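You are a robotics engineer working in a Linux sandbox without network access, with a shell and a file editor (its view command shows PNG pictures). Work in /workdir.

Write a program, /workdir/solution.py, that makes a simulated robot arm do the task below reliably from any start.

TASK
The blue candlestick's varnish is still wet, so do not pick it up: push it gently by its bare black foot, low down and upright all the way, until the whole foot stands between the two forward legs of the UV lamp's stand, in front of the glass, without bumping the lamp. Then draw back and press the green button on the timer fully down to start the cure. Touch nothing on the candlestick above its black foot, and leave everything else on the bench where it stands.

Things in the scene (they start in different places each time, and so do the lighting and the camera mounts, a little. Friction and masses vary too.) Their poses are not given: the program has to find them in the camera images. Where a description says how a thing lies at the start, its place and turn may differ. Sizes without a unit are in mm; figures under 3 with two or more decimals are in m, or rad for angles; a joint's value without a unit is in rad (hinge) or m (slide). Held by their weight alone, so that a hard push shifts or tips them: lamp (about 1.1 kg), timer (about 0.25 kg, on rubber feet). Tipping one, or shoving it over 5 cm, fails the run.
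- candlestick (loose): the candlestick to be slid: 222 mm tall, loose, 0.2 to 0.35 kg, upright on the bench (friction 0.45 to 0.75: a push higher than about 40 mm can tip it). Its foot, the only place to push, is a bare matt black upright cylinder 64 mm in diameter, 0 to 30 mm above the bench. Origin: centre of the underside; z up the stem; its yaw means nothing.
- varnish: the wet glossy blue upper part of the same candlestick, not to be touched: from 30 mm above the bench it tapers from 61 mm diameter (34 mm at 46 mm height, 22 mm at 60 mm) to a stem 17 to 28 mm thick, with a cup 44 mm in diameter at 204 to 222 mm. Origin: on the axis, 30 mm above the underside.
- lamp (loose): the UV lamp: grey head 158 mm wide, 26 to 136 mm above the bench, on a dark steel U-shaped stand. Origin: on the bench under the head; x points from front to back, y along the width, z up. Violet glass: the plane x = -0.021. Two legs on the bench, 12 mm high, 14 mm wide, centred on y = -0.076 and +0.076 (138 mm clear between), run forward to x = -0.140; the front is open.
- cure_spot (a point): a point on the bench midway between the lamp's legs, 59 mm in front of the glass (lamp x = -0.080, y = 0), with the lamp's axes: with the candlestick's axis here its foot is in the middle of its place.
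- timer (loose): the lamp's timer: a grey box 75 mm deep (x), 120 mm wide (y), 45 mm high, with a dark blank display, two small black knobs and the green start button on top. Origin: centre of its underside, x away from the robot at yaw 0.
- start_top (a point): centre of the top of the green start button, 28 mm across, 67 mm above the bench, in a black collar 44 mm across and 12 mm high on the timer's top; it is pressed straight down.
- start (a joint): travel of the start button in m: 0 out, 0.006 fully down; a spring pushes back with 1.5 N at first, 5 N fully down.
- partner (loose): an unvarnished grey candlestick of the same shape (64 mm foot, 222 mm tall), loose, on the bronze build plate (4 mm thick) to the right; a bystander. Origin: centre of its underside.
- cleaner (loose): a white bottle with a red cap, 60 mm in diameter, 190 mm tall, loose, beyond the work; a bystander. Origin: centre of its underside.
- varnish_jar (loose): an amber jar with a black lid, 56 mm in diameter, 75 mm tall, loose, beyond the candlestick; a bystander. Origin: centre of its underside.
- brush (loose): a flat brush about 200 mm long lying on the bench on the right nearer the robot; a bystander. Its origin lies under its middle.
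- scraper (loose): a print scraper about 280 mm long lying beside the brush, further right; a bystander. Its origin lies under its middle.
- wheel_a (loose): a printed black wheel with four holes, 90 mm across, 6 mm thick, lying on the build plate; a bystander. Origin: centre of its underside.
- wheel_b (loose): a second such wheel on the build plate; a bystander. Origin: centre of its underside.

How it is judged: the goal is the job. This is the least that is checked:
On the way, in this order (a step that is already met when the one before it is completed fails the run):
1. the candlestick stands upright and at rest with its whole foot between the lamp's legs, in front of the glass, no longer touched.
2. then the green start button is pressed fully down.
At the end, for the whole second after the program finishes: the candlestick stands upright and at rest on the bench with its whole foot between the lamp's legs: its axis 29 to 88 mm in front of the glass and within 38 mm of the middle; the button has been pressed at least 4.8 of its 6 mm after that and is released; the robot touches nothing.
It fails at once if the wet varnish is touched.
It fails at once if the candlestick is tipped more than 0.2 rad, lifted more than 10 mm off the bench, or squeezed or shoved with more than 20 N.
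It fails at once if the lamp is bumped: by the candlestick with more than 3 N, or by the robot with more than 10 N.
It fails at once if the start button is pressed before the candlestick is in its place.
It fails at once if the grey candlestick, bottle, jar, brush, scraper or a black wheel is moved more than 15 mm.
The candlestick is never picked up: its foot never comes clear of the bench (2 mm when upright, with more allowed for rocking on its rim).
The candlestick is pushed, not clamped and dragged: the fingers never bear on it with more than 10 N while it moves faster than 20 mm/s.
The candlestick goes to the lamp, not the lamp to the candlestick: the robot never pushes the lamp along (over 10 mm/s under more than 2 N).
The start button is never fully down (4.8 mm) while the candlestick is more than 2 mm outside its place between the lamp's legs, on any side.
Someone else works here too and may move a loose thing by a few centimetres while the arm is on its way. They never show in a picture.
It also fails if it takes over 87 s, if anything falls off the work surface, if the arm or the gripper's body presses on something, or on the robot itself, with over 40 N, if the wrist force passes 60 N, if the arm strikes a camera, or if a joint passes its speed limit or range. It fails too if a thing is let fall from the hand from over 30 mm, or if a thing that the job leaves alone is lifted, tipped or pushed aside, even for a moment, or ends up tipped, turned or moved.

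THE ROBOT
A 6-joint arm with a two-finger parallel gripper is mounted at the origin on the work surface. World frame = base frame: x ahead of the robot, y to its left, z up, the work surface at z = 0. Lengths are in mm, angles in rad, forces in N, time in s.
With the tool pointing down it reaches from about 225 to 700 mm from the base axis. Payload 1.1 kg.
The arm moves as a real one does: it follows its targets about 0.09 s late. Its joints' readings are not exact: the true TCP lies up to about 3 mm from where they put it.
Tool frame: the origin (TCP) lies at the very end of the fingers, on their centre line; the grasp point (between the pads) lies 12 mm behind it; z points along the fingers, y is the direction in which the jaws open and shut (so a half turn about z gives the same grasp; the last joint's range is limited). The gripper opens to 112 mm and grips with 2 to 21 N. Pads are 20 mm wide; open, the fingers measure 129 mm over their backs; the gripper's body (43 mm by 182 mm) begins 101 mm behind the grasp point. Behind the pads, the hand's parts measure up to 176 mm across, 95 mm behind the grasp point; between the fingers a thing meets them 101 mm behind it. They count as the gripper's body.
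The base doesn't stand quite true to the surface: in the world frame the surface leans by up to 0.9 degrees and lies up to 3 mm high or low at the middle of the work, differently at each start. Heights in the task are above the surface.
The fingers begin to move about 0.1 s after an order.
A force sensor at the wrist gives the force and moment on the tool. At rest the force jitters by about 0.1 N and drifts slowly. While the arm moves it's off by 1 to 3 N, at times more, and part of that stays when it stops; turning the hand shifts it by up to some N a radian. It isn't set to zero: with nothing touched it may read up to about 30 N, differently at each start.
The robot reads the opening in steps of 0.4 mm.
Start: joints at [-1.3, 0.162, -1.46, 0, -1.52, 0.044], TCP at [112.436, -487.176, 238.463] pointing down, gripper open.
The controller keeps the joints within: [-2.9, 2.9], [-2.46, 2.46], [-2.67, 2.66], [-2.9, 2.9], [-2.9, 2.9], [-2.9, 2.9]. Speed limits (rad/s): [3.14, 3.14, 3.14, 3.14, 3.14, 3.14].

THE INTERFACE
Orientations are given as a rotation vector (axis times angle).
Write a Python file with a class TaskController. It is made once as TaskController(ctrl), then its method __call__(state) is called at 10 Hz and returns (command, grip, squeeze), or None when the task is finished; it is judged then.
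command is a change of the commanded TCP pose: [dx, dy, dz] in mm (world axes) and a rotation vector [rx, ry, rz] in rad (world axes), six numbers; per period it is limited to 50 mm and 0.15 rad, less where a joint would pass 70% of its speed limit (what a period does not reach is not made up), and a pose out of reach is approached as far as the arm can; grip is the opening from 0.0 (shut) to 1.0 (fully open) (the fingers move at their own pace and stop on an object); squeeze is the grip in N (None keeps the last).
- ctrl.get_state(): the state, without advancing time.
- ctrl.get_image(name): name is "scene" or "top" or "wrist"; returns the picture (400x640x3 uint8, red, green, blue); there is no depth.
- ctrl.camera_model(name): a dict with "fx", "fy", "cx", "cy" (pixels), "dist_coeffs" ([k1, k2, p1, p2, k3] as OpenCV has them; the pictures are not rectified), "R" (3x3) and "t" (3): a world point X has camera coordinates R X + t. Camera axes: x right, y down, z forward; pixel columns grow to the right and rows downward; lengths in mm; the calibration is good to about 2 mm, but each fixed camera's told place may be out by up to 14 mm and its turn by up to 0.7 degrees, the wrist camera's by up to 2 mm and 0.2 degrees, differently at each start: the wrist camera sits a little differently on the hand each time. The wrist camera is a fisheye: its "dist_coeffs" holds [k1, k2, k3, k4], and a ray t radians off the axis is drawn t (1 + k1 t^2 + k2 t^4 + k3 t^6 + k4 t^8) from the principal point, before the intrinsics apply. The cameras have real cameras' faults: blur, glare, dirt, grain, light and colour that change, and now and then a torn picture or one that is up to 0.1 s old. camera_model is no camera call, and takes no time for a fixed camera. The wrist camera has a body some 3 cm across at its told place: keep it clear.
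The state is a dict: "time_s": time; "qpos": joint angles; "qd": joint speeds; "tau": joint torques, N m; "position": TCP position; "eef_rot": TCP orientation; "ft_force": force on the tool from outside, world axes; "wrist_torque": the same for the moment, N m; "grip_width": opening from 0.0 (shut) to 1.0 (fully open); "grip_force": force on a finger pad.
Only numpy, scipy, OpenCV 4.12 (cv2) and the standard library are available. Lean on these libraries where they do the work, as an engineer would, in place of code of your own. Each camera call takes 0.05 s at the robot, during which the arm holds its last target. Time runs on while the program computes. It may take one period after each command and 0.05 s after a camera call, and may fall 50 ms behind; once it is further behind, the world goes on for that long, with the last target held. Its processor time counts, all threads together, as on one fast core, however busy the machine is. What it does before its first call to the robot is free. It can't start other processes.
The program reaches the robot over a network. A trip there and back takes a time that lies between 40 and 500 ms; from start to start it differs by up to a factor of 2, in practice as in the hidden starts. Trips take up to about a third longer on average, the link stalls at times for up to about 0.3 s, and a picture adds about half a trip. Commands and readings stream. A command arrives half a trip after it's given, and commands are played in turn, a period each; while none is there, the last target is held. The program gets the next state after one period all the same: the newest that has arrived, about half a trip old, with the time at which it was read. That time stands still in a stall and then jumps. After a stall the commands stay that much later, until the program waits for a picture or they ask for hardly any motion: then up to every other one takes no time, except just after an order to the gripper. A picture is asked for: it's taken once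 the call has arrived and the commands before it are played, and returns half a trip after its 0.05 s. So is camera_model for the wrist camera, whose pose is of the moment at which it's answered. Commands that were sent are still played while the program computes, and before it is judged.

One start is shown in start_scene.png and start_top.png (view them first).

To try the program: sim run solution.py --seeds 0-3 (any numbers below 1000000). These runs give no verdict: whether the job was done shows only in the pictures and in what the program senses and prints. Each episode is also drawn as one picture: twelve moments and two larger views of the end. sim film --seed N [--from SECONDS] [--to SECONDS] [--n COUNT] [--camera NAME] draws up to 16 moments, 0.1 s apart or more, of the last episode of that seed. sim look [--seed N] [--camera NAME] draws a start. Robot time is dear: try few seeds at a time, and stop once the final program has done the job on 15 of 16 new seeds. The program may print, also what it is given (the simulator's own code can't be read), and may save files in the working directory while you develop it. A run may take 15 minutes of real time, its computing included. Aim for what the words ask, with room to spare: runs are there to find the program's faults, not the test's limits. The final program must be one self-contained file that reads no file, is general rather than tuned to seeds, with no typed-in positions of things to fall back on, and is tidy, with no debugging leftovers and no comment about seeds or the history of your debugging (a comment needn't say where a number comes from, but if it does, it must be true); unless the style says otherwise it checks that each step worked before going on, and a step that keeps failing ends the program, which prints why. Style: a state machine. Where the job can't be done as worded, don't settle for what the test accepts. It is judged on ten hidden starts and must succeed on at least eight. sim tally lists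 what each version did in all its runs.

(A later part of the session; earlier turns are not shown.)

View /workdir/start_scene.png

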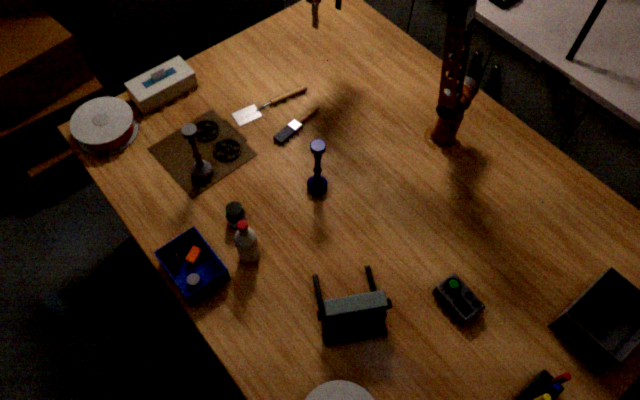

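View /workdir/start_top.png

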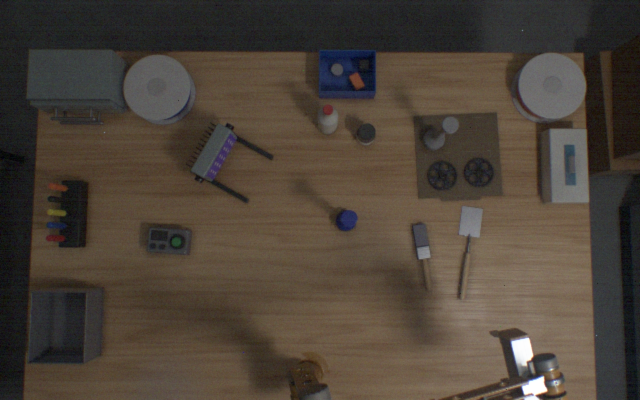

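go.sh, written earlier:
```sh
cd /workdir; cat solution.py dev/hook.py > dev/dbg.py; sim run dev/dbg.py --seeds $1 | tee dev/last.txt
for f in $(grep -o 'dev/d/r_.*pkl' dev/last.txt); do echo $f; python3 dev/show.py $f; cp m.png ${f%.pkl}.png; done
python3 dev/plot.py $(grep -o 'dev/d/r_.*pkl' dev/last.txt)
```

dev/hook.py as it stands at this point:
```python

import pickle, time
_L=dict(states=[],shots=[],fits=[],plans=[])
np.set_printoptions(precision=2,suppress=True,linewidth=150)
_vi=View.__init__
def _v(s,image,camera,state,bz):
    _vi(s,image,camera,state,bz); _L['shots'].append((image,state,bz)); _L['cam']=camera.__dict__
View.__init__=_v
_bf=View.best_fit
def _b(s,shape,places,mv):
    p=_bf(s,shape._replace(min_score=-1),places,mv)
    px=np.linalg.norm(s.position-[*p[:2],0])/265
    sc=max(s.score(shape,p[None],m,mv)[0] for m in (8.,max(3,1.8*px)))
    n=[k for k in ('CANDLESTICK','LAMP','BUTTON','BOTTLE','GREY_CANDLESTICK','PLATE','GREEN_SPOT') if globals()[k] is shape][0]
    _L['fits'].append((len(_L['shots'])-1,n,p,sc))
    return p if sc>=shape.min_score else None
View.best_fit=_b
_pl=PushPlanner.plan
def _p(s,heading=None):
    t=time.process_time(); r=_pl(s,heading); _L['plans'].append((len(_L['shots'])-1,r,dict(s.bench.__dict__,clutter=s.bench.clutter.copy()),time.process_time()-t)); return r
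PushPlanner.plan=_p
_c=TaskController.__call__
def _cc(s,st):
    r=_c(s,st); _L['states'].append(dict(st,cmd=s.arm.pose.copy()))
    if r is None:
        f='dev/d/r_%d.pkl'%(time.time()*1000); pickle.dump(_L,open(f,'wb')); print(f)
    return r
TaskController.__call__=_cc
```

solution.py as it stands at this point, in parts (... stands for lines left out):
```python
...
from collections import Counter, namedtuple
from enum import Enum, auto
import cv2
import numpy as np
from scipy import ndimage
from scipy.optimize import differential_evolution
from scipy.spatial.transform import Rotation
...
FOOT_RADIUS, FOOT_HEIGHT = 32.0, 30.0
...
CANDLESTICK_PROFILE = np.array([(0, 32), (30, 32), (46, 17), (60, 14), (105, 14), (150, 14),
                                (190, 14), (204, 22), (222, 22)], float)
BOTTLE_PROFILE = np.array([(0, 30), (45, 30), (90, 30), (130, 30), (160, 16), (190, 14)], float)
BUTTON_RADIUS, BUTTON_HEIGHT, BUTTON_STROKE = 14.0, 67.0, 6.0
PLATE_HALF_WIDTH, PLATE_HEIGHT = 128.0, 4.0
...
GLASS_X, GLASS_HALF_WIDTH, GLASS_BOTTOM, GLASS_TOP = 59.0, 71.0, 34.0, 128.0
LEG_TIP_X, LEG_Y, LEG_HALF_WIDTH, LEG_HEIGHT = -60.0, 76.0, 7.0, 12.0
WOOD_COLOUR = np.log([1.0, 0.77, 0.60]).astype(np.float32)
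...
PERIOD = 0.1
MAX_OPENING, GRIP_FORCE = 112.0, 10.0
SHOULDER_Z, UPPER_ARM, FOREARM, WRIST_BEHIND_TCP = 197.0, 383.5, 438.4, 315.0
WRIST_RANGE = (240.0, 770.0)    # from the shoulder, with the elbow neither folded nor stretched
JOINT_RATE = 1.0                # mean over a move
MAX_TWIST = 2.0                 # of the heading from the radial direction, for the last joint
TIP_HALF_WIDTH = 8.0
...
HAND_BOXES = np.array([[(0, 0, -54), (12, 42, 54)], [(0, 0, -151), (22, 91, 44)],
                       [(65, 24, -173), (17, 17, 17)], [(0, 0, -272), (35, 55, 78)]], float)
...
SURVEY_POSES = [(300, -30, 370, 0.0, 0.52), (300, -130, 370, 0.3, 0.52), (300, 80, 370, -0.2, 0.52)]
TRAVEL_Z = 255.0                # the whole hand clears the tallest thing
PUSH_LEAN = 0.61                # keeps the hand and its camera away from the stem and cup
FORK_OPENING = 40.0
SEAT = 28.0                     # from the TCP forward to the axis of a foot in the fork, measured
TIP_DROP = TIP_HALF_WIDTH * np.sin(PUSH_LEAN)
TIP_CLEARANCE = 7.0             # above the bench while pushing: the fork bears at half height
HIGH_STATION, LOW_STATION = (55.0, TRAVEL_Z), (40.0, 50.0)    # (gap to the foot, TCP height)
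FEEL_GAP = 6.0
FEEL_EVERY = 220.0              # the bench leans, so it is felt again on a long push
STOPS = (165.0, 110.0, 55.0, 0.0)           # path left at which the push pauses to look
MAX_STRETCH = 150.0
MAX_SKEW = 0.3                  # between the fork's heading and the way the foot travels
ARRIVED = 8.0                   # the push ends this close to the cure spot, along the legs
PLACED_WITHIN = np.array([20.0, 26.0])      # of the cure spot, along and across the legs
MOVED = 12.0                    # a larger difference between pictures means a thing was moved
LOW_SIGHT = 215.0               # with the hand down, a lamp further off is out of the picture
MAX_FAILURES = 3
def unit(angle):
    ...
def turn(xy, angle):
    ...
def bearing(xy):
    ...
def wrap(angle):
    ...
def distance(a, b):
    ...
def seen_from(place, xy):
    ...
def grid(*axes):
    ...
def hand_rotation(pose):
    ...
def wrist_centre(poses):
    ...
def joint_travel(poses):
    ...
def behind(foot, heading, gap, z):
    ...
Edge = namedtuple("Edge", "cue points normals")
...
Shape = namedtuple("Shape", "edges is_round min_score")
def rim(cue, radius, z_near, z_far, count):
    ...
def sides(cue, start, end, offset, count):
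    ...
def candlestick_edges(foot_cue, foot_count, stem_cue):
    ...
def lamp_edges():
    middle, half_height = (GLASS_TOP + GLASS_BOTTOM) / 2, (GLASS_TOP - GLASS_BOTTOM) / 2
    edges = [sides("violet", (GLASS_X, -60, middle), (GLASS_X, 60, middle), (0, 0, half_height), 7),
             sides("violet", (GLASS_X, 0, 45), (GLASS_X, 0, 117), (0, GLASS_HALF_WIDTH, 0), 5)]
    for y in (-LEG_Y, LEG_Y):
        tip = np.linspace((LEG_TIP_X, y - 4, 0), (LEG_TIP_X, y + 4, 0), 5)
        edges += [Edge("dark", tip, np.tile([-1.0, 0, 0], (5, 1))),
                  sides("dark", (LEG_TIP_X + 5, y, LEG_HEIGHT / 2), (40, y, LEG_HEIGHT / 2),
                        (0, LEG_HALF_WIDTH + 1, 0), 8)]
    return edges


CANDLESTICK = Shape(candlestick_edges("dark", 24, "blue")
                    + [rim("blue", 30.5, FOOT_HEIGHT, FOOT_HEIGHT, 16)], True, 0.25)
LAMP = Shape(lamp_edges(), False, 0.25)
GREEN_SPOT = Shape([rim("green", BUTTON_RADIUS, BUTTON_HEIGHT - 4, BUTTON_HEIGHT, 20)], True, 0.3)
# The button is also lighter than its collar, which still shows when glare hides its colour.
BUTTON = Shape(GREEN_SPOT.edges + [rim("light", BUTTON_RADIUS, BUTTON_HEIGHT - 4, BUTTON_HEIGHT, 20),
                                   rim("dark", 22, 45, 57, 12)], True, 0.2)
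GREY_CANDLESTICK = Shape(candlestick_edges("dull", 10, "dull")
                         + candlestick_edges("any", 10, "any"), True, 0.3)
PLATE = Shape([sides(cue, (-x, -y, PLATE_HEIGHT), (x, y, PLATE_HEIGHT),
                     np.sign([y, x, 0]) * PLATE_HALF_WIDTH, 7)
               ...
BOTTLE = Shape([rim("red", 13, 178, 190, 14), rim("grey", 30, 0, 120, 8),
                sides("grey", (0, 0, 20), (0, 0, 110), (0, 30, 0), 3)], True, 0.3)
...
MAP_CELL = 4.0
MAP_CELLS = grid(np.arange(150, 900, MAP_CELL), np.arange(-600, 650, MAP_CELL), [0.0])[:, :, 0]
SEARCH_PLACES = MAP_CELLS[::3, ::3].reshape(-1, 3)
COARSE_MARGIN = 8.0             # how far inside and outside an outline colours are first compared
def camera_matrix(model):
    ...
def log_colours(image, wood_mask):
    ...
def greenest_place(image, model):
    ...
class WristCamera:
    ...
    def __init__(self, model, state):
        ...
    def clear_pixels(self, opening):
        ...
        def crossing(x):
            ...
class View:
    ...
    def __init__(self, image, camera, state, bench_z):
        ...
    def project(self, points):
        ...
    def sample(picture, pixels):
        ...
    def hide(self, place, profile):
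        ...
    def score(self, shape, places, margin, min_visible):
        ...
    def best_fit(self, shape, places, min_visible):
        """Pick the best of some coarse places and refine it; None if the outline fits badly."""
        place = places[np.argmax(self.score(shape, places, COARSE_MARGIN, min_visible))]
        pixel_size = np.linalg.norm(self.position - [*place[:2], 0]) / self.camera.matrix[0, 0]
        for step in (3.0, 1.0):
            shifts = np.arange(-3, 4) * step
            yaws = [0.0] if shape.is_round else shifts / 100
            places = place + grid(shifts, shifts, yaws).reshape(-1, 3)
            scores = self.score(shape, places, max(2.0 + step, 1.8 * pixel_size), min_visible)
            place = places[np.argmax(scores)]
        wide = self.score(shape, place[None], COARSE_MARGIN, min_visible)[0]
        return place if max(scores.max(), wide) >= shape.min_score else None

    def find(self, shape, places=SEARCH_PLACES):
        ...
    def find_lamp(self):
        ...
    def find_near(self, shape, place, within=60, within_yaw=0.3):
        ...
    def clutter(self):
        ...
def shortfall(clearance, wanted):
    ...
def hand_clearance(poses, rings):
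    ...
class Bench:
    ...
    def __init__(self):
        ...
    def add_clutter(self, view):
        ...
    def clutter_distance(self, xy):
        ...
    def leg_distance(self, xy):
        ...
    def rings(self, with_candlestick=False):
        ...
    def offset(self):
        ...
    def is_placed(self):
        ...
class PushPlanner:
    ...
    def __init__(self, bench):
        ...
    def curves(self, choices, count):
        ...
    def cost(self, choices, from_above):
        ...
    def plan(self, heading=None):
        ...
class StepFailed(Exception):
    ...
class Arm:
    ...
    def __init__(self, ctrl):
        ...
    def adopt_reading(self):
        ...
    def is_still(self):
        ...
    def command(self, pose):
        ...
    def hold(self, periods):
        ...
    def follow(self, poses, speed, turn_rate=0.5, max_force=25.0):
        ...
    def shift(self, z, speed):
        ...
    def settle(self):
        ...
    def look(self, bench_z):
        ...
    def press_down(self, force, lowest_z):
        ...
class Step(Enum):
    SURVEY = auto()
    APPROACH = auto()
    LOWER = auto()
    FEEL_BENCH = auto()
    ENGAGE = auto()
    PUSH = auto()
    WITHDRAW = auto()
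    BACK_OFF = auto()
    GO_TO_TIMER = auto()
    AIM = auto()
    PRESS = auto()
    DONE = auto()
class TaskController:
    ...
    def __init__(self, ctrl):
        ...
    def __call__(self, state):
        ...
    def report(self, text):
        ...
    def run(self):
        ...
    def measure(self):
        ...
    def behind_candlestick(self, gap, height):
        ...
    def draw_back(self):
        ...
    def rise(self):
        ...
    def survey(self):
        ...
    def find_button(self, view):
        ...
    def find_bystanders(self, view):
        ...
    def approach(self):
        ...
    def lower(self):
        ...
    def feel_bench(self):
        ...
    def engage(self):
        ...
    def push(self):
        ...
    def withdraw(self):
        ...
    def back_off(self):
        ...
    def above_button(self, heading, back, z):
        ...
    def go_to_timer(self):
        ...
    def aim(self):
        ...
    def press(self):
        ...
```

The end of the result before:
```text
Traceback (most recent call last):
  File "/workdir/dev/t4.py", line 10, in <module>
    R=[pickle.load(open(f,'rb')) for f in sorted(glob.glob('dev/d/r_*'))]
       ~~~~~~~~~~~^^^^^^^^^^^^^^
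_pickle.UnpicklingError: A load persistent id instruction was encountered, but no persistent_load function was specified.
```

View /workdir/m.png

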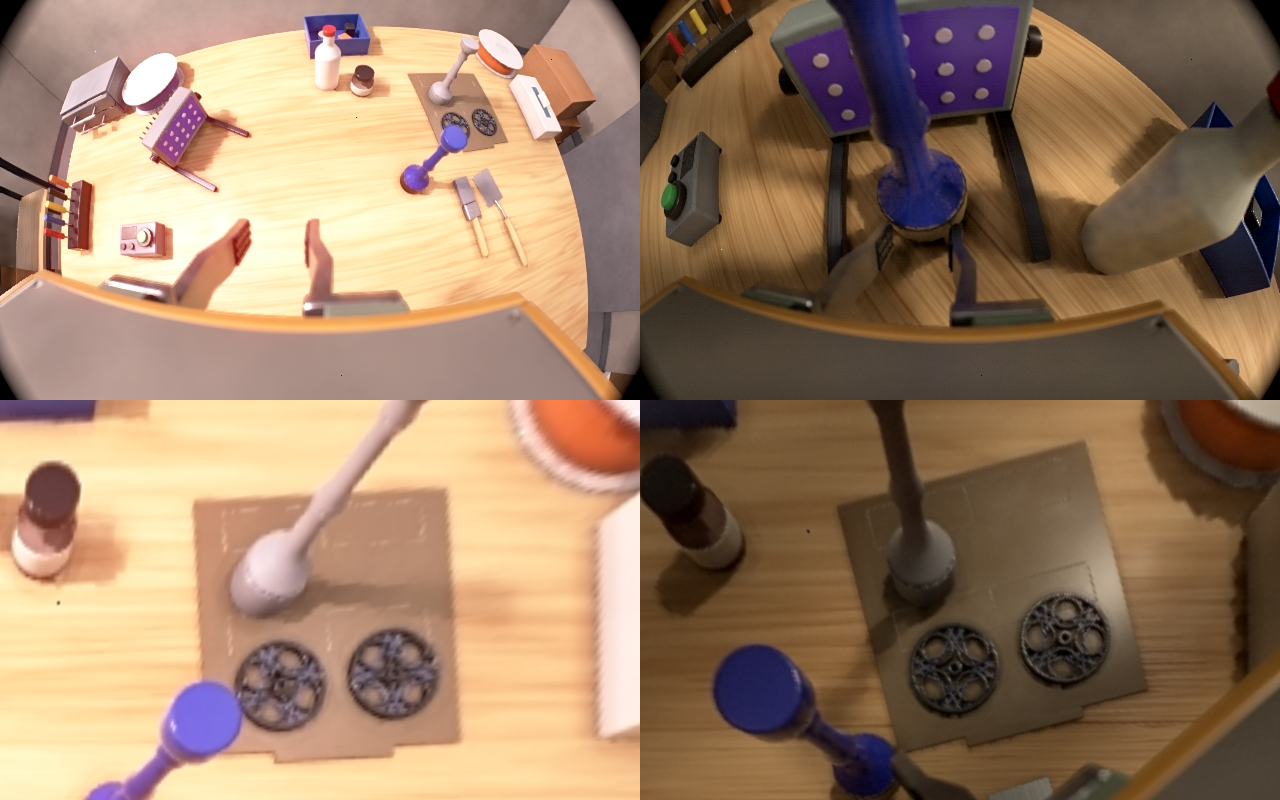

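```bash
cd /workdir; sed -i "s#dev/d/r_\*'#dev/d/r_*.pkl'#" dev/t4.py dev/show.py dev/plot.py; python3 dev/t4.py
```

View /workdir/m.png

```text
[ 623.   -415.      0.13] [0.35, 0.42] 0.57 0.17 [0.99 0.85] leg 32.0 hand 77.0
   button [384. 270.   0.] [384. 271.   0.] [0.63, 0.66]
[ 689.   -443.      0.06] [0.37, 0.47] 0.45 0.19 [1.25 0.97] leg 32.0 hand 83.0
   button [375. 236.   0.] [375. 237.   0.] [0.59, 0.63]
[ 659.   -416.      0.35] [0.48, 0.57] 0.44 0.11 [0.53 0.63] leg 32.0 hand 108.0
   button [423. 204.   0.] [423. 204.   0.] [0.63, 0.68]
[ 591.   -377.     -0.14] [0.4, 0.48] 0.44 0.13 [1.11 0.94] leg 32.0 hand 109.0
   button [367. 274.   0.] [368. 277.   0.] [0.42, 0.47]
[ 615.   -468.      0.13] [0.41, 0.51] 0.47 0.10 [1.43 1.17] leg 36.0 hand 109.0
   button [364. 294.   0.] [364. 297.   0.] [0.4, 0.47]
[ 653.   -455.      0.25] [0.46, 0.57] 0.45 0.12 [0.96 0.96] leg 34.0 hand 40.0
   button [413. 250.   0.] [414. 251.   0.] [0.64, 0.67]
[ 620.   -412.      0.07] [0.49, 0.6] 0.45 0.13 [1.3  1.23] leg 32.0 hand 81.0
   button [345. 280.   0.] [346. 281.   0.] [0.62, 0.67]
[ 730.   -459.      0.07] [0.34, 0.42] 0.46 0.16 [0.98 1.17] leg 32.0 hand 110.0
   button [410. 208.   0.] [411. 209.   0.] [0.61, 0.64]
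[ 619.   -429.      0.11] [0.36, 0.42] 0.46 0.10 [0.76 0.74] leg 35.0 hand 101.0
   button [392. 310.   0.] [392. 313.   0.] [0.46, 0.52]
[ 627.   -426.      0.05] [0.39, 0.43] 0.45 0.12 [1.03 1.04] leg 31.0 hand 110.0
   button None [372. 413.   0.] [0.15, 0.16]
CANDLESTICK 3 [0. 0. 0.] [0.51, 0.61] elsewhere [0.12, 0.18]
LAMP 3 [0. 0. 0.] [0.5, 0.6] elsewhere [0.06, 0.11]
CANDLESTICK 4 [ 0. -1.  0.] [0.51, 0.59] elsewhere [0.13, 0.22]
CANDLESTICK 5 [0. 0. 0.] [0.46, 0.58] elsewhere [0.14, 0.19]
CANDLESTICK 6 [ 1. -1.  0.] [0.48, 0.56] elsewhere [0.13, 0.2]
CANDLESTICK 7 [1. 1. 0.] [0.38, 0.44] elsewhere [0.06, 0.09]
CANDLESTICK 8 [-1.  0.  0.] [0.41, 0.51] elsewhere [0.08, 0.12]
BUTTON 9 [0. 0. 0.] [0.52, 0.56] elsewhere [0.07, 0.07]
BUTTON 10 [0. 0. 0.] [0.63, 0.62] elsewhere [0.1, 0.06]
CANDLESTICK 6 [0. 0. 0.] [0.57, 0.63] elsewhere [0.18, 0.21]
CANDLESTICK 7 [0. 0. 0.] [0.45, 0.58] elsewhere [0.15, 0.13]
BUTTON 9 [0. 0. 0.] [0.65, 0.6] elsewhere [0.06, 0.07]
LAMP 9 [0. 0. 0.] [0.39, 0.53] elsewhere [0.11, 0.16]
BUTTON 10 [ 0. -1.  0.] [0.7, 0.64] elsewhere [0.1, 0.12]
CANDLESTICK 2 [0. 0. 0.] [0.54, 0.69] elsewhere [0.17, 0.32]
BUTTON 14 [0. 0. 0.] [0.65, 0.66] elsewhere [0.06, 0.09]
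BUTTON 15 [1. 0. 0.] [0.72, 0.69] elsewhere [0.08, 0.07]
CANDLESTICK 5 [0. 0. 0.] [0.59, 0.74] elsewhere [0.17, 0.26]
CANDLESTICK 6 [0. 0. 0.] [0.58, 0.65] elsewhere [0.22, 0.28]
LAMP 8 [0. 0. 0.] [0.35, 0.51] elsewhere [0.17, 0.26]
LAMP 10 [0. 0. 0.] [0.34, 0.48] elsewhere [0.16, 0.24]
LAMP 11 [ 0.    0.   -0.01] [0.34, 0.48] elsewhere [0.16, 0.24]
LAMP 12 [0. 0. 0.] [0.34, 0.48] elsewhere [0.16, 0.24]
CANDLESTICK 18 [0. 0. 0.] [0.54, 0.7] elsewhere [0.22, 0.37]
CANDLESTICK 19 [0. 0. 0.] [0.38, 0.56] elsewhere [0.15, 0.23]
CANDLESTICK 20 [0. 0. 0.] [0.37, 0.55] elsewhere [0.16, 0.25]
CANDLESTICK 21 [0. 0. 0.] [0.38, 0.56] elsewhere [0.15, 0.23]
BUTTON 23 [0. 0. 0.] [0.69, 0.69] elsewhere [0.06, 0.1]
BUTTON 24 [ 0. -1.  0.] [0.78, 0.74] elsewhere [0.11, 0.02]
[414. 324.] [402. 228.] [438. 228.] [378. 252.] [390. 264.] [390. 264.] [378. 384.] [414. 252.] [378. 300.] [342. 348.] [414. 348.] [438. 192.] [402. 336.] [378. 264.] [450. 216.] [414. 252.] [378. 216.] [438. 156.] [414. 240.] [402. 252.] [402. 336.] [390. 348.] [414. 216.] [378. 324.] [402. 384.] [402. 372.] [426. 216.] [402. 360.] [366. 228.] [342. 264.] [438. 216.] [402. 252.] None [402. 228.] [462. 240.] [390. 276.] [414. 228.] None [462. 240.] [414. 372.] [378. 204.] [378. 288.] [378. 324.   0.]
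```

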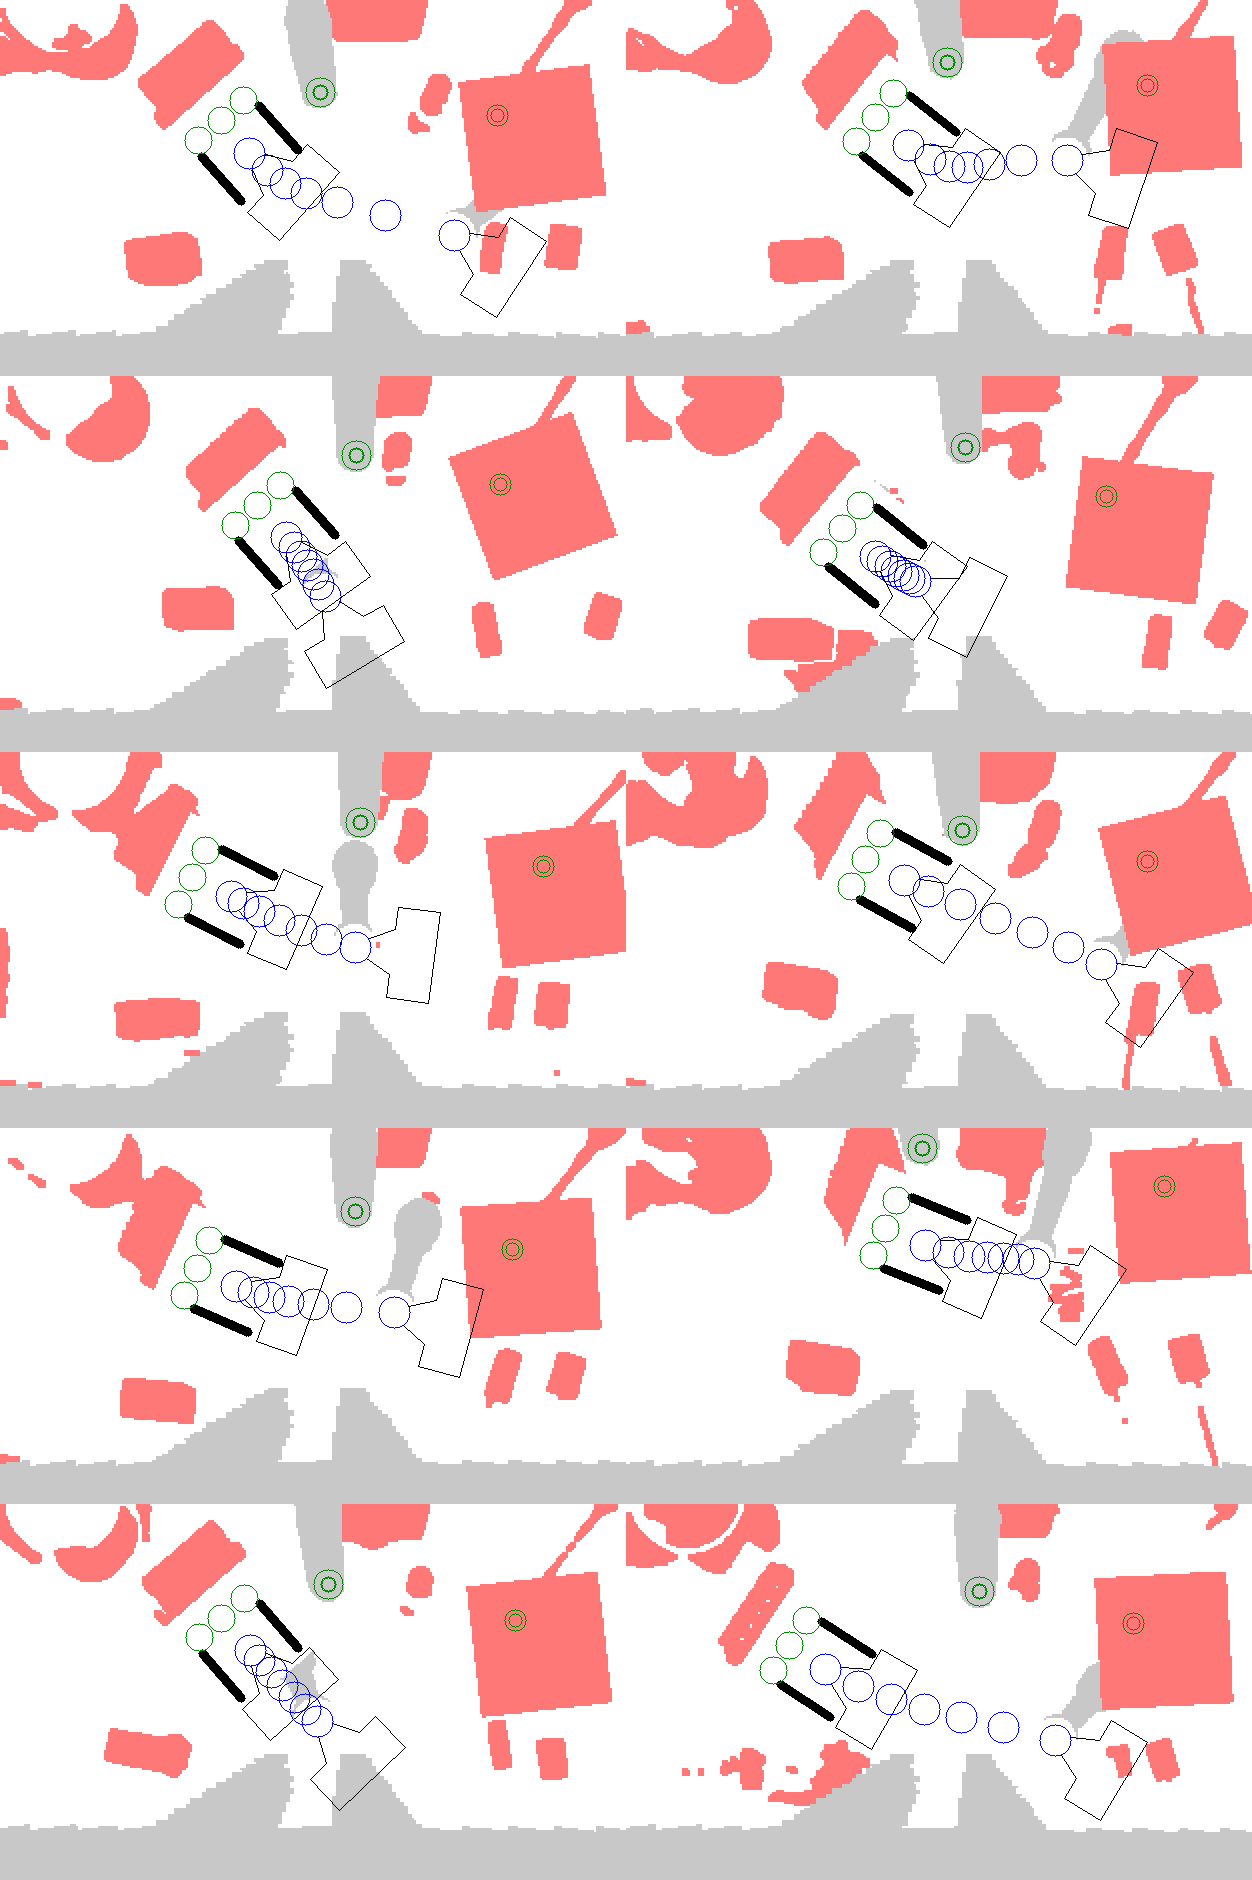

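```bash
cd /workdir; python3 - <<'E'
s=open('solution.py').read()
def rep(a,b):
    global s
    assert s.count(a)==1,a
    s=s.replace(a,b)
rep("""        wide = self.score(shape, place[None], COARSE_MARGIN, min_visible)[0]
        return place if max(scores.max(), wide) >= shape.min_score else None
""","""        fits = self.score(shape, place[None], COARSE_MARGIN, min_visible)[0] >= shape.min_score
        return place if fits else None
""")
rep("16)], True, 0.25)","16)], True, 0.33)")
rep("lamp_edges(), False, 0.25)","lamp_edges(), False, 0.28)")
open('solution.py','w').write(s)
s=open('dev/hook.py').read()
rep("for m in (8.,max(3,1.8*px))","for m in (8.,)")
open('dev/hook.py','w').write(s)
E
bash dev/go.sh 15,24,30,38
```

View /workdir/m1.png

```text
seed 15: ran (55.99 s, 1.18 s of it while the program computed)
  peaks (forces smoothed over 0.04 s; joint_speed as a share of its limit): {'wrist_N': 10.48, 'joint_speed': 0.47}
  printed:
      3.5 s  candlestick found 439 mm from its place
     16.3 s  bench felt at z = -6.8 mm
     27.7 s  something stands 13 mm from where it was expected
     31.3 s  bench felt at z = -3.6 mm
     43.0 s  candlestick is +1 mm along, +1 mm across from the cure spot
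     54.5 s  button pressed 6.2 mm with 8.5 N
     54.5 s  done
    dev/d/r_1799221302426.pkl
seed 24: ran (59.18 s, 1.31 s of it while the program computed)
  peaks (forces smoothed over 0.04 s; joint_speed as a share of its limit): {'wrist_N': 9.46, 'joint_speed': 0.46}; upsets: ['candlestick was moved 35 mm at 6.8 s']
  printed:
      3.5 s  candlestick found 480 mm from its place
      7.4 s  something stands 37 mm from where it was expected
     18.3 s  bench felt at z = -4.1 mm
     30.6 s  bench felt at z = -0.8 mm
     46.1 s  candlestick is +1 mm along, +1 mm across from the cure spot
     57.7 s  button pressed 6.5 mm with 7.4 N
     57.7 s  done
    dev/d/r_1799221305948.pkl
seed 30: ran (44.19 s, 1.22 s of it while the program computed)
  peaks (forces smoothed over 0.04 s; joint_speed as a share of its limit): {'wrist_N': 14.83, 'joint_speed': 0.56}
  printed:
      3.6 s  candlestick found 183 mm from its place
     14.6 s  bench felt at z = -2.9 mm
     29.3 s  candlestick is +0 mm along, +0 mm across from the cure spot
     42.7 s  button pressed 6.2 mm with 8.0 N
     42.7 s  done
    dev/d/r_1799221287878.pkl
seed 38: ran (60.92 s, 1.34 s of it while the program computed)
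  peaks (forces smoothed over 0.04 s; joint_speed as a share of its limit): {'wrist_N': 10.08, 'joint_speed': 0.43}; upsets: ['candlestick was moved 34 mm at 6.1 s']
  printed:
      3.5 s  candlestick found 428 mm from its place
      7.4 s  something stands 33 mm from where it was expected
     17.3 s  bench felt at z = 1.6 mm
     33.2 s  bench felt at z = -0.3 mm
     45.6 s  candlestick is +0 mm along, +0 mm across from the cure spot
     59.4 s  button pressed 6.3 mm with 7.9 N
     59.4 s  done
    dev/d/r_1799221307716.pkl
seed 15 drawn, picture: /workdir/pics/film_18_15.png
seed 24 drawn, picture: /workdir/pics/film_18_24.png
seed 30 drawn, picture: /workdir/pics/film_18_30.png
seed 38 drawn, picture: /workdir/pics/film_18_38.png
4 run
dev/d/r_1799221302426.pkl
 0 t=3.5 tcp [298.6 -33.3 374.5] h -0.00 F [0. 0. 0.] | CAN [ 430. -257.] 0.52 seat[ 103.8 -223.5] | LAM [594. 150.] 0.73 0.68 | GRE [383. 270.] 0.87 | BOT [717.  11.] 0.64 | GRE [ 671. -342.] 0.61 | PLA [ 624. -416.] 0.41
 1 t=7.0 tcp [ 385.3 -325.8  254.4] h 0.99 F [-0.2 -1.1  0.4] | CAN [ 427. -261.] 0.67 seat[49.1  0.9] | LAM [591. 149.] 0.73 0.72 | BOT [711.   4.] 0.60
 2 t=9.7 tcp [ 388.7 -318.5   50.8] h 0.98 F [-0.4 -0.8  0.1] | CAN [ 427. -260.] 0.69 seat[41.9  0.5]
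 3 t=16.9 tcp [ 407.3 -287.1    3.6] h 0.98 F [-0.1 -1.1  0.2] | CAN [ 429. -257.] 0.69 seat[ 9.1 -1.4]
 4 t=18.7 tcp [ 416.6 -278.     5.8] h 0.98 F [-0.3 -1.2  0.3] | CAN [ 431. -253.] 0.66 seat[0.8 1.8]
 5 t=23.1 tcp [ 454.  -154.4    4.7] h 1.05 F [-0.7 -1.7  1.2] | CAN [ 467. -127.] 0.67 seat[1.9 2.2]
 6 t=27.7 tcp [493.  -21.3   4.7] h 1.12 F [-0.5 -1.9  1.2] | CAN [504.   8.] 0.68 seat[3.  2.5] | LAM [601. 157.] 0.74 0.81
 7 t=28.3 tcp [493.  -21.3   4.7] h 1.12 F [-0.3 -1.7  1.4] | CAN [504.   8.] 0.69 seat[3.  2.5] | LAM [601. 157.] 0.74 0.81
 8 t=31.8 tcp [488.3 -22.6   7.1] h 1.12 F [-0.1 -0.8  0.6] | CAN [503.   7.] 0.68 seat[ 4.8 -0.6] | LAM [599. 154.] 0.74 0.82
 9 t=33.2 tcp [493.7 -15.2   8.9] h 1.13 F [-0.3 -1.  -0.2] | CAN [504.  12.] 0.66 seat[0.7 2.2] | LAM [599. 154.] 0.74 0.81
10 t=35.6 tcp [517.   41.    7.8] h 1.06 F [-0.7 -1.3  0.7] | CAN [529.  67.] 0.63 seat[0.7 2.3] | LAM [600. 154.] 0.74 0.78
11 t=38.5 tcp [545.   90.6   8.2] h 0.90 F [-0.3 -1.4  1.2] | CAN [561. 115.] 0.63 seat[1.  2.3] | LAM [600. 153.] 0.74 0.66
12 t=41.4 tcp [581.8 131.2   7.9] h 0.79 F [-0.3 -1.3  1.2] | CAN [601. 153.] 0.51 seat[0.7 1.9] | LAM [602. 154.] 0.73 0.68
13 t=43.0 tcp [553.5 102.9  46.3] h 0.79 F [-0.2 -0.5  0.8] | CAN [601. 154.] 0.60 seat[41.5  2.5] | LAM [600. 152.] 0.74 0.67
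14 t=46.7 tcp [342.2 241.2 255.2] h 0.61 F [-0.2 -0.5  0.5] | BUT [389. 274.] 0.65 | CAN [605. 153.] 0.69 seat[ 135.8 -223.4] | LAM [603. 152.] 0.74 0.52
15 t=48.7 tcp [371.4 261.6  98.4] h 0.61 F [-0.1 -0.8  0.6] | BUT [389. 275.] 0.68
dev/d/r_1799221305948.pkl
 0 t=3.5 tcp [297.9 -31.8 371.7] h -0.01 F [0. 0. 0.] | CAN [ 430. -207.] 0.62 seat[ 105.  -174.5] | LAM [571. 252.] 0.99 0.43 | GRE [ 138. -612.] 0.00 | BOT [728. -55.] 0.45 | GRE [ 664. -363.] 0.56 | PLA [ 627. -426.] 0.43
 1 t=7.4 tcp [ 387.6 -278.2  254.5] h 1.03 F [1.  0.1 0.1] | CAN [ 395. -219.] 0.49 seat[26.6 24. ] | LAM [566. 263.] 0.99 0.37
 2 t=8.1 tcp [ 387.6 -277.9  254.7] h 1.03 F [ 0.9 -0.1 -0. ] | CAN [ 394. -222.] 0.47 seat[23.3 23.3] | LAM [566. 262.] 0.99 0.37 | BOT [723. -54.] 0.37
 3 t=9.4 tcp [ 345.5 -288.5  255.5] h 0.94 F [1.2 0.2 0.3] | CAN [ 393. -221.] 0.51 seat[54.6  1.3] | LAM [567. 264.] 1.00 0.36 | BOT [723. -53.] 0.38
 4 t=12.1 tcp [ 352.7 -276.6   50. ] h 0.94 F [ 1.1 -0.2  0.3] | CAN [ 393. -220.] 0.54 seat[41.4  0.7]
 5 t=18.9 tcp [ 372.3 -246.6    6.7] h 0.94 F [ 1.2 -0.1  0.3] | CAN [ 394. -218.] 0.57 seat[ 7.9 -0.7]
 6 t=20.6 tcp [ 380.5 -238.1    8.2] h 0.94 F [ 0.6 -0.8  0.5] | CAN [ 397. -211.] 0.57 seat[3.7 2.6]
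 7 t=24.5 tcp [ 419.  -136.3    7.5] h 1.10 F [ 0.8 -0.5  0.9] | CAN [ 431. -107.] 0.57 seat[3.7 3. ]
 8 t=28.2 tcp [451.5 -35.5   7.4] h 1.12 F [ 0.8 -0.8  1.3] | CAN [463.  -5.] 0.60 seat[4.6 3.3]
 9 t=31.2 tcp [447.5 -35.2  10.4] h 1.12 F [ 1.4  0.1 -0.1] | CAN [462.  -5.] 0.58 seat[5.7 0.7]
10 t=32.6 tcp [451.9 -26.2  11.3] h 1.12 F [ 1.4 -0.5  0.9] | CAN [463.   2.] 0.59 seat[2.5 2.6]
11 t=36.5 tcp [489.7  81.6  10.6] h 1.16 F [ 1.2 -0.3  0.9] | CAN [500. 112.] 0.57 seat[3.6 2.7] | LAM [573. 261.] 1.00 0.49
12 t=38.7 tcp [511.  130.5  10.7] h 1.15 F [ 1.  -0.5  1.2] | CAN [522. 161.] 0.52 seat[4.9 2.2] | LAM [572. 259.] 0.99 0.43
13 t=41.5 tcp [532.3 180.4  10.8] h 1.10 F [ 1.1 -0.3  0.7] | CAN [545. 212.] 0.53 seat[5.6 2.9] | LAM [572. 257.] 0.99 0.39
14 t=44.4 tcp [557.5 226.5  10.7] h 1.03 F [ 0.5 -0.4  0.9] | CAN [572. 257.] 0.41 seat[5.4 3.3] | LAM [571. 254.] 1.00 0.52
15 t=46.1 tcp [536.9 192.2  49.1] h 1.03 F [0.9 0.4 0.2] | CAN [571. 256.] 0.44 seat[44.1  3.7] | LAM [571. 255.] 0.99 0.49
16 t=50.1 tcp [334.3 393.9 255.1] h 0.87 F [1.5 0.4 0.4] | BUT [376. 411.] 0.29 | CAN [577. 252.] 0.67 seat[  20.4 -276.9] | LAM [577. 248.] 0.98 0.18
17 t=52.2 tcp [361.5 394.2 101.3] h 0.87 F [1.1 0.2 0.5] | BUT [375. 412.] 0.38
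dev/d/r_1799221287878.pkl
 0 t=3.6 tcp [297.5 -29.4 370. ] h -0.00 F [0. 0. 0.] | CAN [479.   4.] 0.73 seat[153.5  33.8] | LAM [650.  69.] 1.07 0.70 | GRE [438. 213.] 0.81 | BOT [759. -75.] 0.63 | GRE [ 717. -367.] 0.67 | PLA [ 666. -402.] 0.48
 1 t=5.8 tcp [397.   12.7 254.8] h -0.11 F [ 0.5  0.  -0. ] | CAN [478.   3.] 0.64 seat[53.6 -0.7] | LAM [651.  70.] 1.06 0.72 | BOT [761. -73.] 0.63
 2 t=8.6 tcp [410.3  10.1  50.5] h -0.11 F [ 0.1 -0.   0.2] | CAN [479.   6.] 0.69 seat[40.8  3.5]
 3 t=15.3 tcp [444.7  10.    8.1] h -0.11 F [ 0.1 -0.2 -0.2] | CAN [481.   6.] 0.72 seat[ 8.5 -0.1] | LAM [656.  75.] 1.03 0.65
 4 t=17.1 tcp [457.4   8.6   8.9] h -0.11 F [-0.4  0.1 -0.3] | CAN [485.   6.] 0.68 seat[-0.2  0.4] | LAM [654.  74.] 1.04 0.59
 5 t=19.1 tcp [497.   -2.7   8.9] h -0.06 F [-0.6  0.2  0.3] | CAN [525.  -4.] 0.68 seat[-0.4  0.8] | LAM [655.  74.] 1.04 0.70
 6 t=21.6 tcp [554.2 -14.1   8.4] h 0.24 F [-0.2 -0.6 -0. ] | CAN [582.  -7.] 0.68 seat[0.8 0.4] | LAM [654.  75.] 1.05 0.74
 7 t=24.7 tcp [601.6   8.5   8.8] h 0.75 F [-0.1 -1.  -0.3] | CAN [622.  28.] 0.66 seat[0.1 0.5] | LAM [654.  71.] 1.05 0.74
 8 t=27.6 tcp [639.1  46.8   8.6] h 0.96 F [ 0.1 -0.4  0.3] | CAN [655.  70.] 0.58 seat[0.2 0.4] | LAM [655.  71.] 1.05 0.71
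 9 t=29.3 tcp [616.1  13.8  47. ] h 0.96 F [ 0.4 -0.3 -0.3] | CAN [654.  70.] 0.61 seat[39.8  1.4] | LAM [654.  70.] 1.05 0.76
10 t=33.3 tcp [393.4 190.6 255.1] h 0.45 F [ 0.4 -0.1 -0.2] | BUT [446. 220.] 0.60 | CAN [658.  72.] 0.69 seat[ 158.5 -221.9] | LAM [657.  72.] 1.04 0.49
11 t=35.5 tcp [426.3 211.4  99.2] h 0.45 F [ 0.3 -0.3  0.8] | BUT [447. 221.] 0.64
dev/d/r_1799221307716.pkl
 0 t=3.5 tcp [298.  -31.4 372.9] h -0.00 F [0. 0. 0.] | CAN [ 478. -299.] 0.67 seat[ 152.4 -267.3] | LAM [645.  96.] 1.08 0.77 | GRE [413. 250.] 0.85 | BOT [746. -21.] 0.51 | GRE [ 682. -388.] 0.65 | PLA [ 653. -456.] 0.58
 1 t=7.4 tcp [ 434.2 -370.4  254.1] h 1.01 F [ 0.1  0.4 -0.2] | CAN [ 481. -332.] 0.78 seat[ 29.4 -19.3] | LAM [645.  97.] 1.07 0.73
 2 t=8.0 tcp [ 434.5 -369.7  254.8] h 1.01 F [0.2 0.2 0.1] | CAN [ 481. -332.] 0.74 seat[ 28.6 -19.5] | LAM [645.  95.] 1.07 0.75 | BOT [742. -24.] 0.42
 3 t=9.3 tcp [ 426.8 -396.5  255.3] h 0.87 F [-0.1  0.5 -0.4] | CAN [ 482. -329.] 0.74 seat[59.2  1.4] | LAM [643.  94.] 1.07 0.80 | BOT [740. -23.] 0.47
 4 t=12.1 tcp [ 438.9 -380.2   50.1] h 0.87 F [-0.3  0.3 -0.3] | CAN [ 480. -331.] 0.71 seat[36.1  0.1]
 5 t=17.9 tcp [ 457.4 -356.2   12. ] h 0.87 F [-0.1  0.2 -0.1] | CAN [ 480. -332.] 0.72 seat[ 5.  -1.7]
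 6 t=19.3 tcp [ 465.2 -351.2   14.2] h 0.87 F [-0.4  0.1  0.1] | CAN [ 482. -330.] 0.67 seat[-0.9  0.7]
 7 t=23.9 tcp [ 519.1 -223.9   13.2] h 0.93 F [-0.  -0.4 -0.4] | CAN [ 536. -203.] 0.72 seat[-1.1 -0.6]
 8 t=26.7 tcp [ 547.7 -156.2   12.9] h 1.06 F [-0.2 -0.4 -0.3] | CAN [ 560. -134.] 0.70 seat[-2.6 -0.3]
 9 t=29.5 tcp [571.2 -85.   13.4] h 1.08 F [-0.2 -0.3 -0.2] | CAN [584. -64.] 0.67 seat[-3.  -1.4] | LAM [648.  96.] 1.07 0.73
10 t=33.8 tcp [567.  -93.3  10.2] h 1.08 F [-0.1  0.4 -0.4] | CAN [584. -62.] 0.71 seat[ 8.1 -0.1] | LAM [649.  97.] 1.07 0.74
11 t=35.6 tcp [574.  -82.9  12.3] h 1.08 F [-0.4 -0.4 -0.2] | CAN [586. -59.] 0.70 seat[-0.7  0.7] | LAM [648.  96.] 1.07 0.73
12 t=37.8 tcp [592.3 -31.6  10.8] h 1.08 F [-0.4 -0.5 -0.2] | CAN [606.  -8.] 0.65 seat[-1.2 -1.1] | LAM [650.  97.] 1.07 0.78
13 t=40.9 tcp [612.7  22.2  11.7] h 1.07 F [-0.1 -0.4  0.2] | CAN [626.  45.] 0.63 seat[-1.4 -0. ] | LAM [651.  98.] 1.08 0.77
14 t=43.9 tcp [633.4  77.6  11.3] h 0.86 F [-0.5  0.1 -0.4] | CAN [652.  96.] 0.53 seat[-1.9 -1.8] | LAM [652.  97.] 1.08 0.76
15 t=45.6 tcp [607.1  47.3  49.5] h 0.85 F [-0.1  0.1 -0.1] | CAN [651.  97.] 0.65 seat[38.3 -0. ] | LAM [651.  97.] 1.08 0.77
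16 t=49.6 tcp [370.7 223.3 255.1] h 0.54 F [ 0.   0.2 -0.1] | BUT [421. 258.] 0.72 | CAN [654. 101.] 0.71 seat[ 151.5 -250.7] | LAM [653. 100.] 1.06 0.48
17 t=51.6 tcp [401.5 247.4 101.8] h 0.54 F [-0.   0.4 -0.1] | BUT [423. 259.] 0.72
5.3583 [-0.79  0.67  0.21  0.48 -0.17 -1.46] [1.3  0.76 1.96 0.83 1.75 2.2 ]
5.8083 [-0.69  0.7   0.22  0.44 -0.18 -1.45] [1.3  0.76 2.01 0.82 1.72 2.22]
20.475 [-0.2   0.12  0.24  1.35 -0.19 -1.77] [1.3  0.76 2.56 1.02 1.55 1.6 ]
5.4333 [-0.7   0.72  0.27  0.45 -0.12 -1.35] [1.3  0.76 1.94 0.77 1.8  2.07]
```

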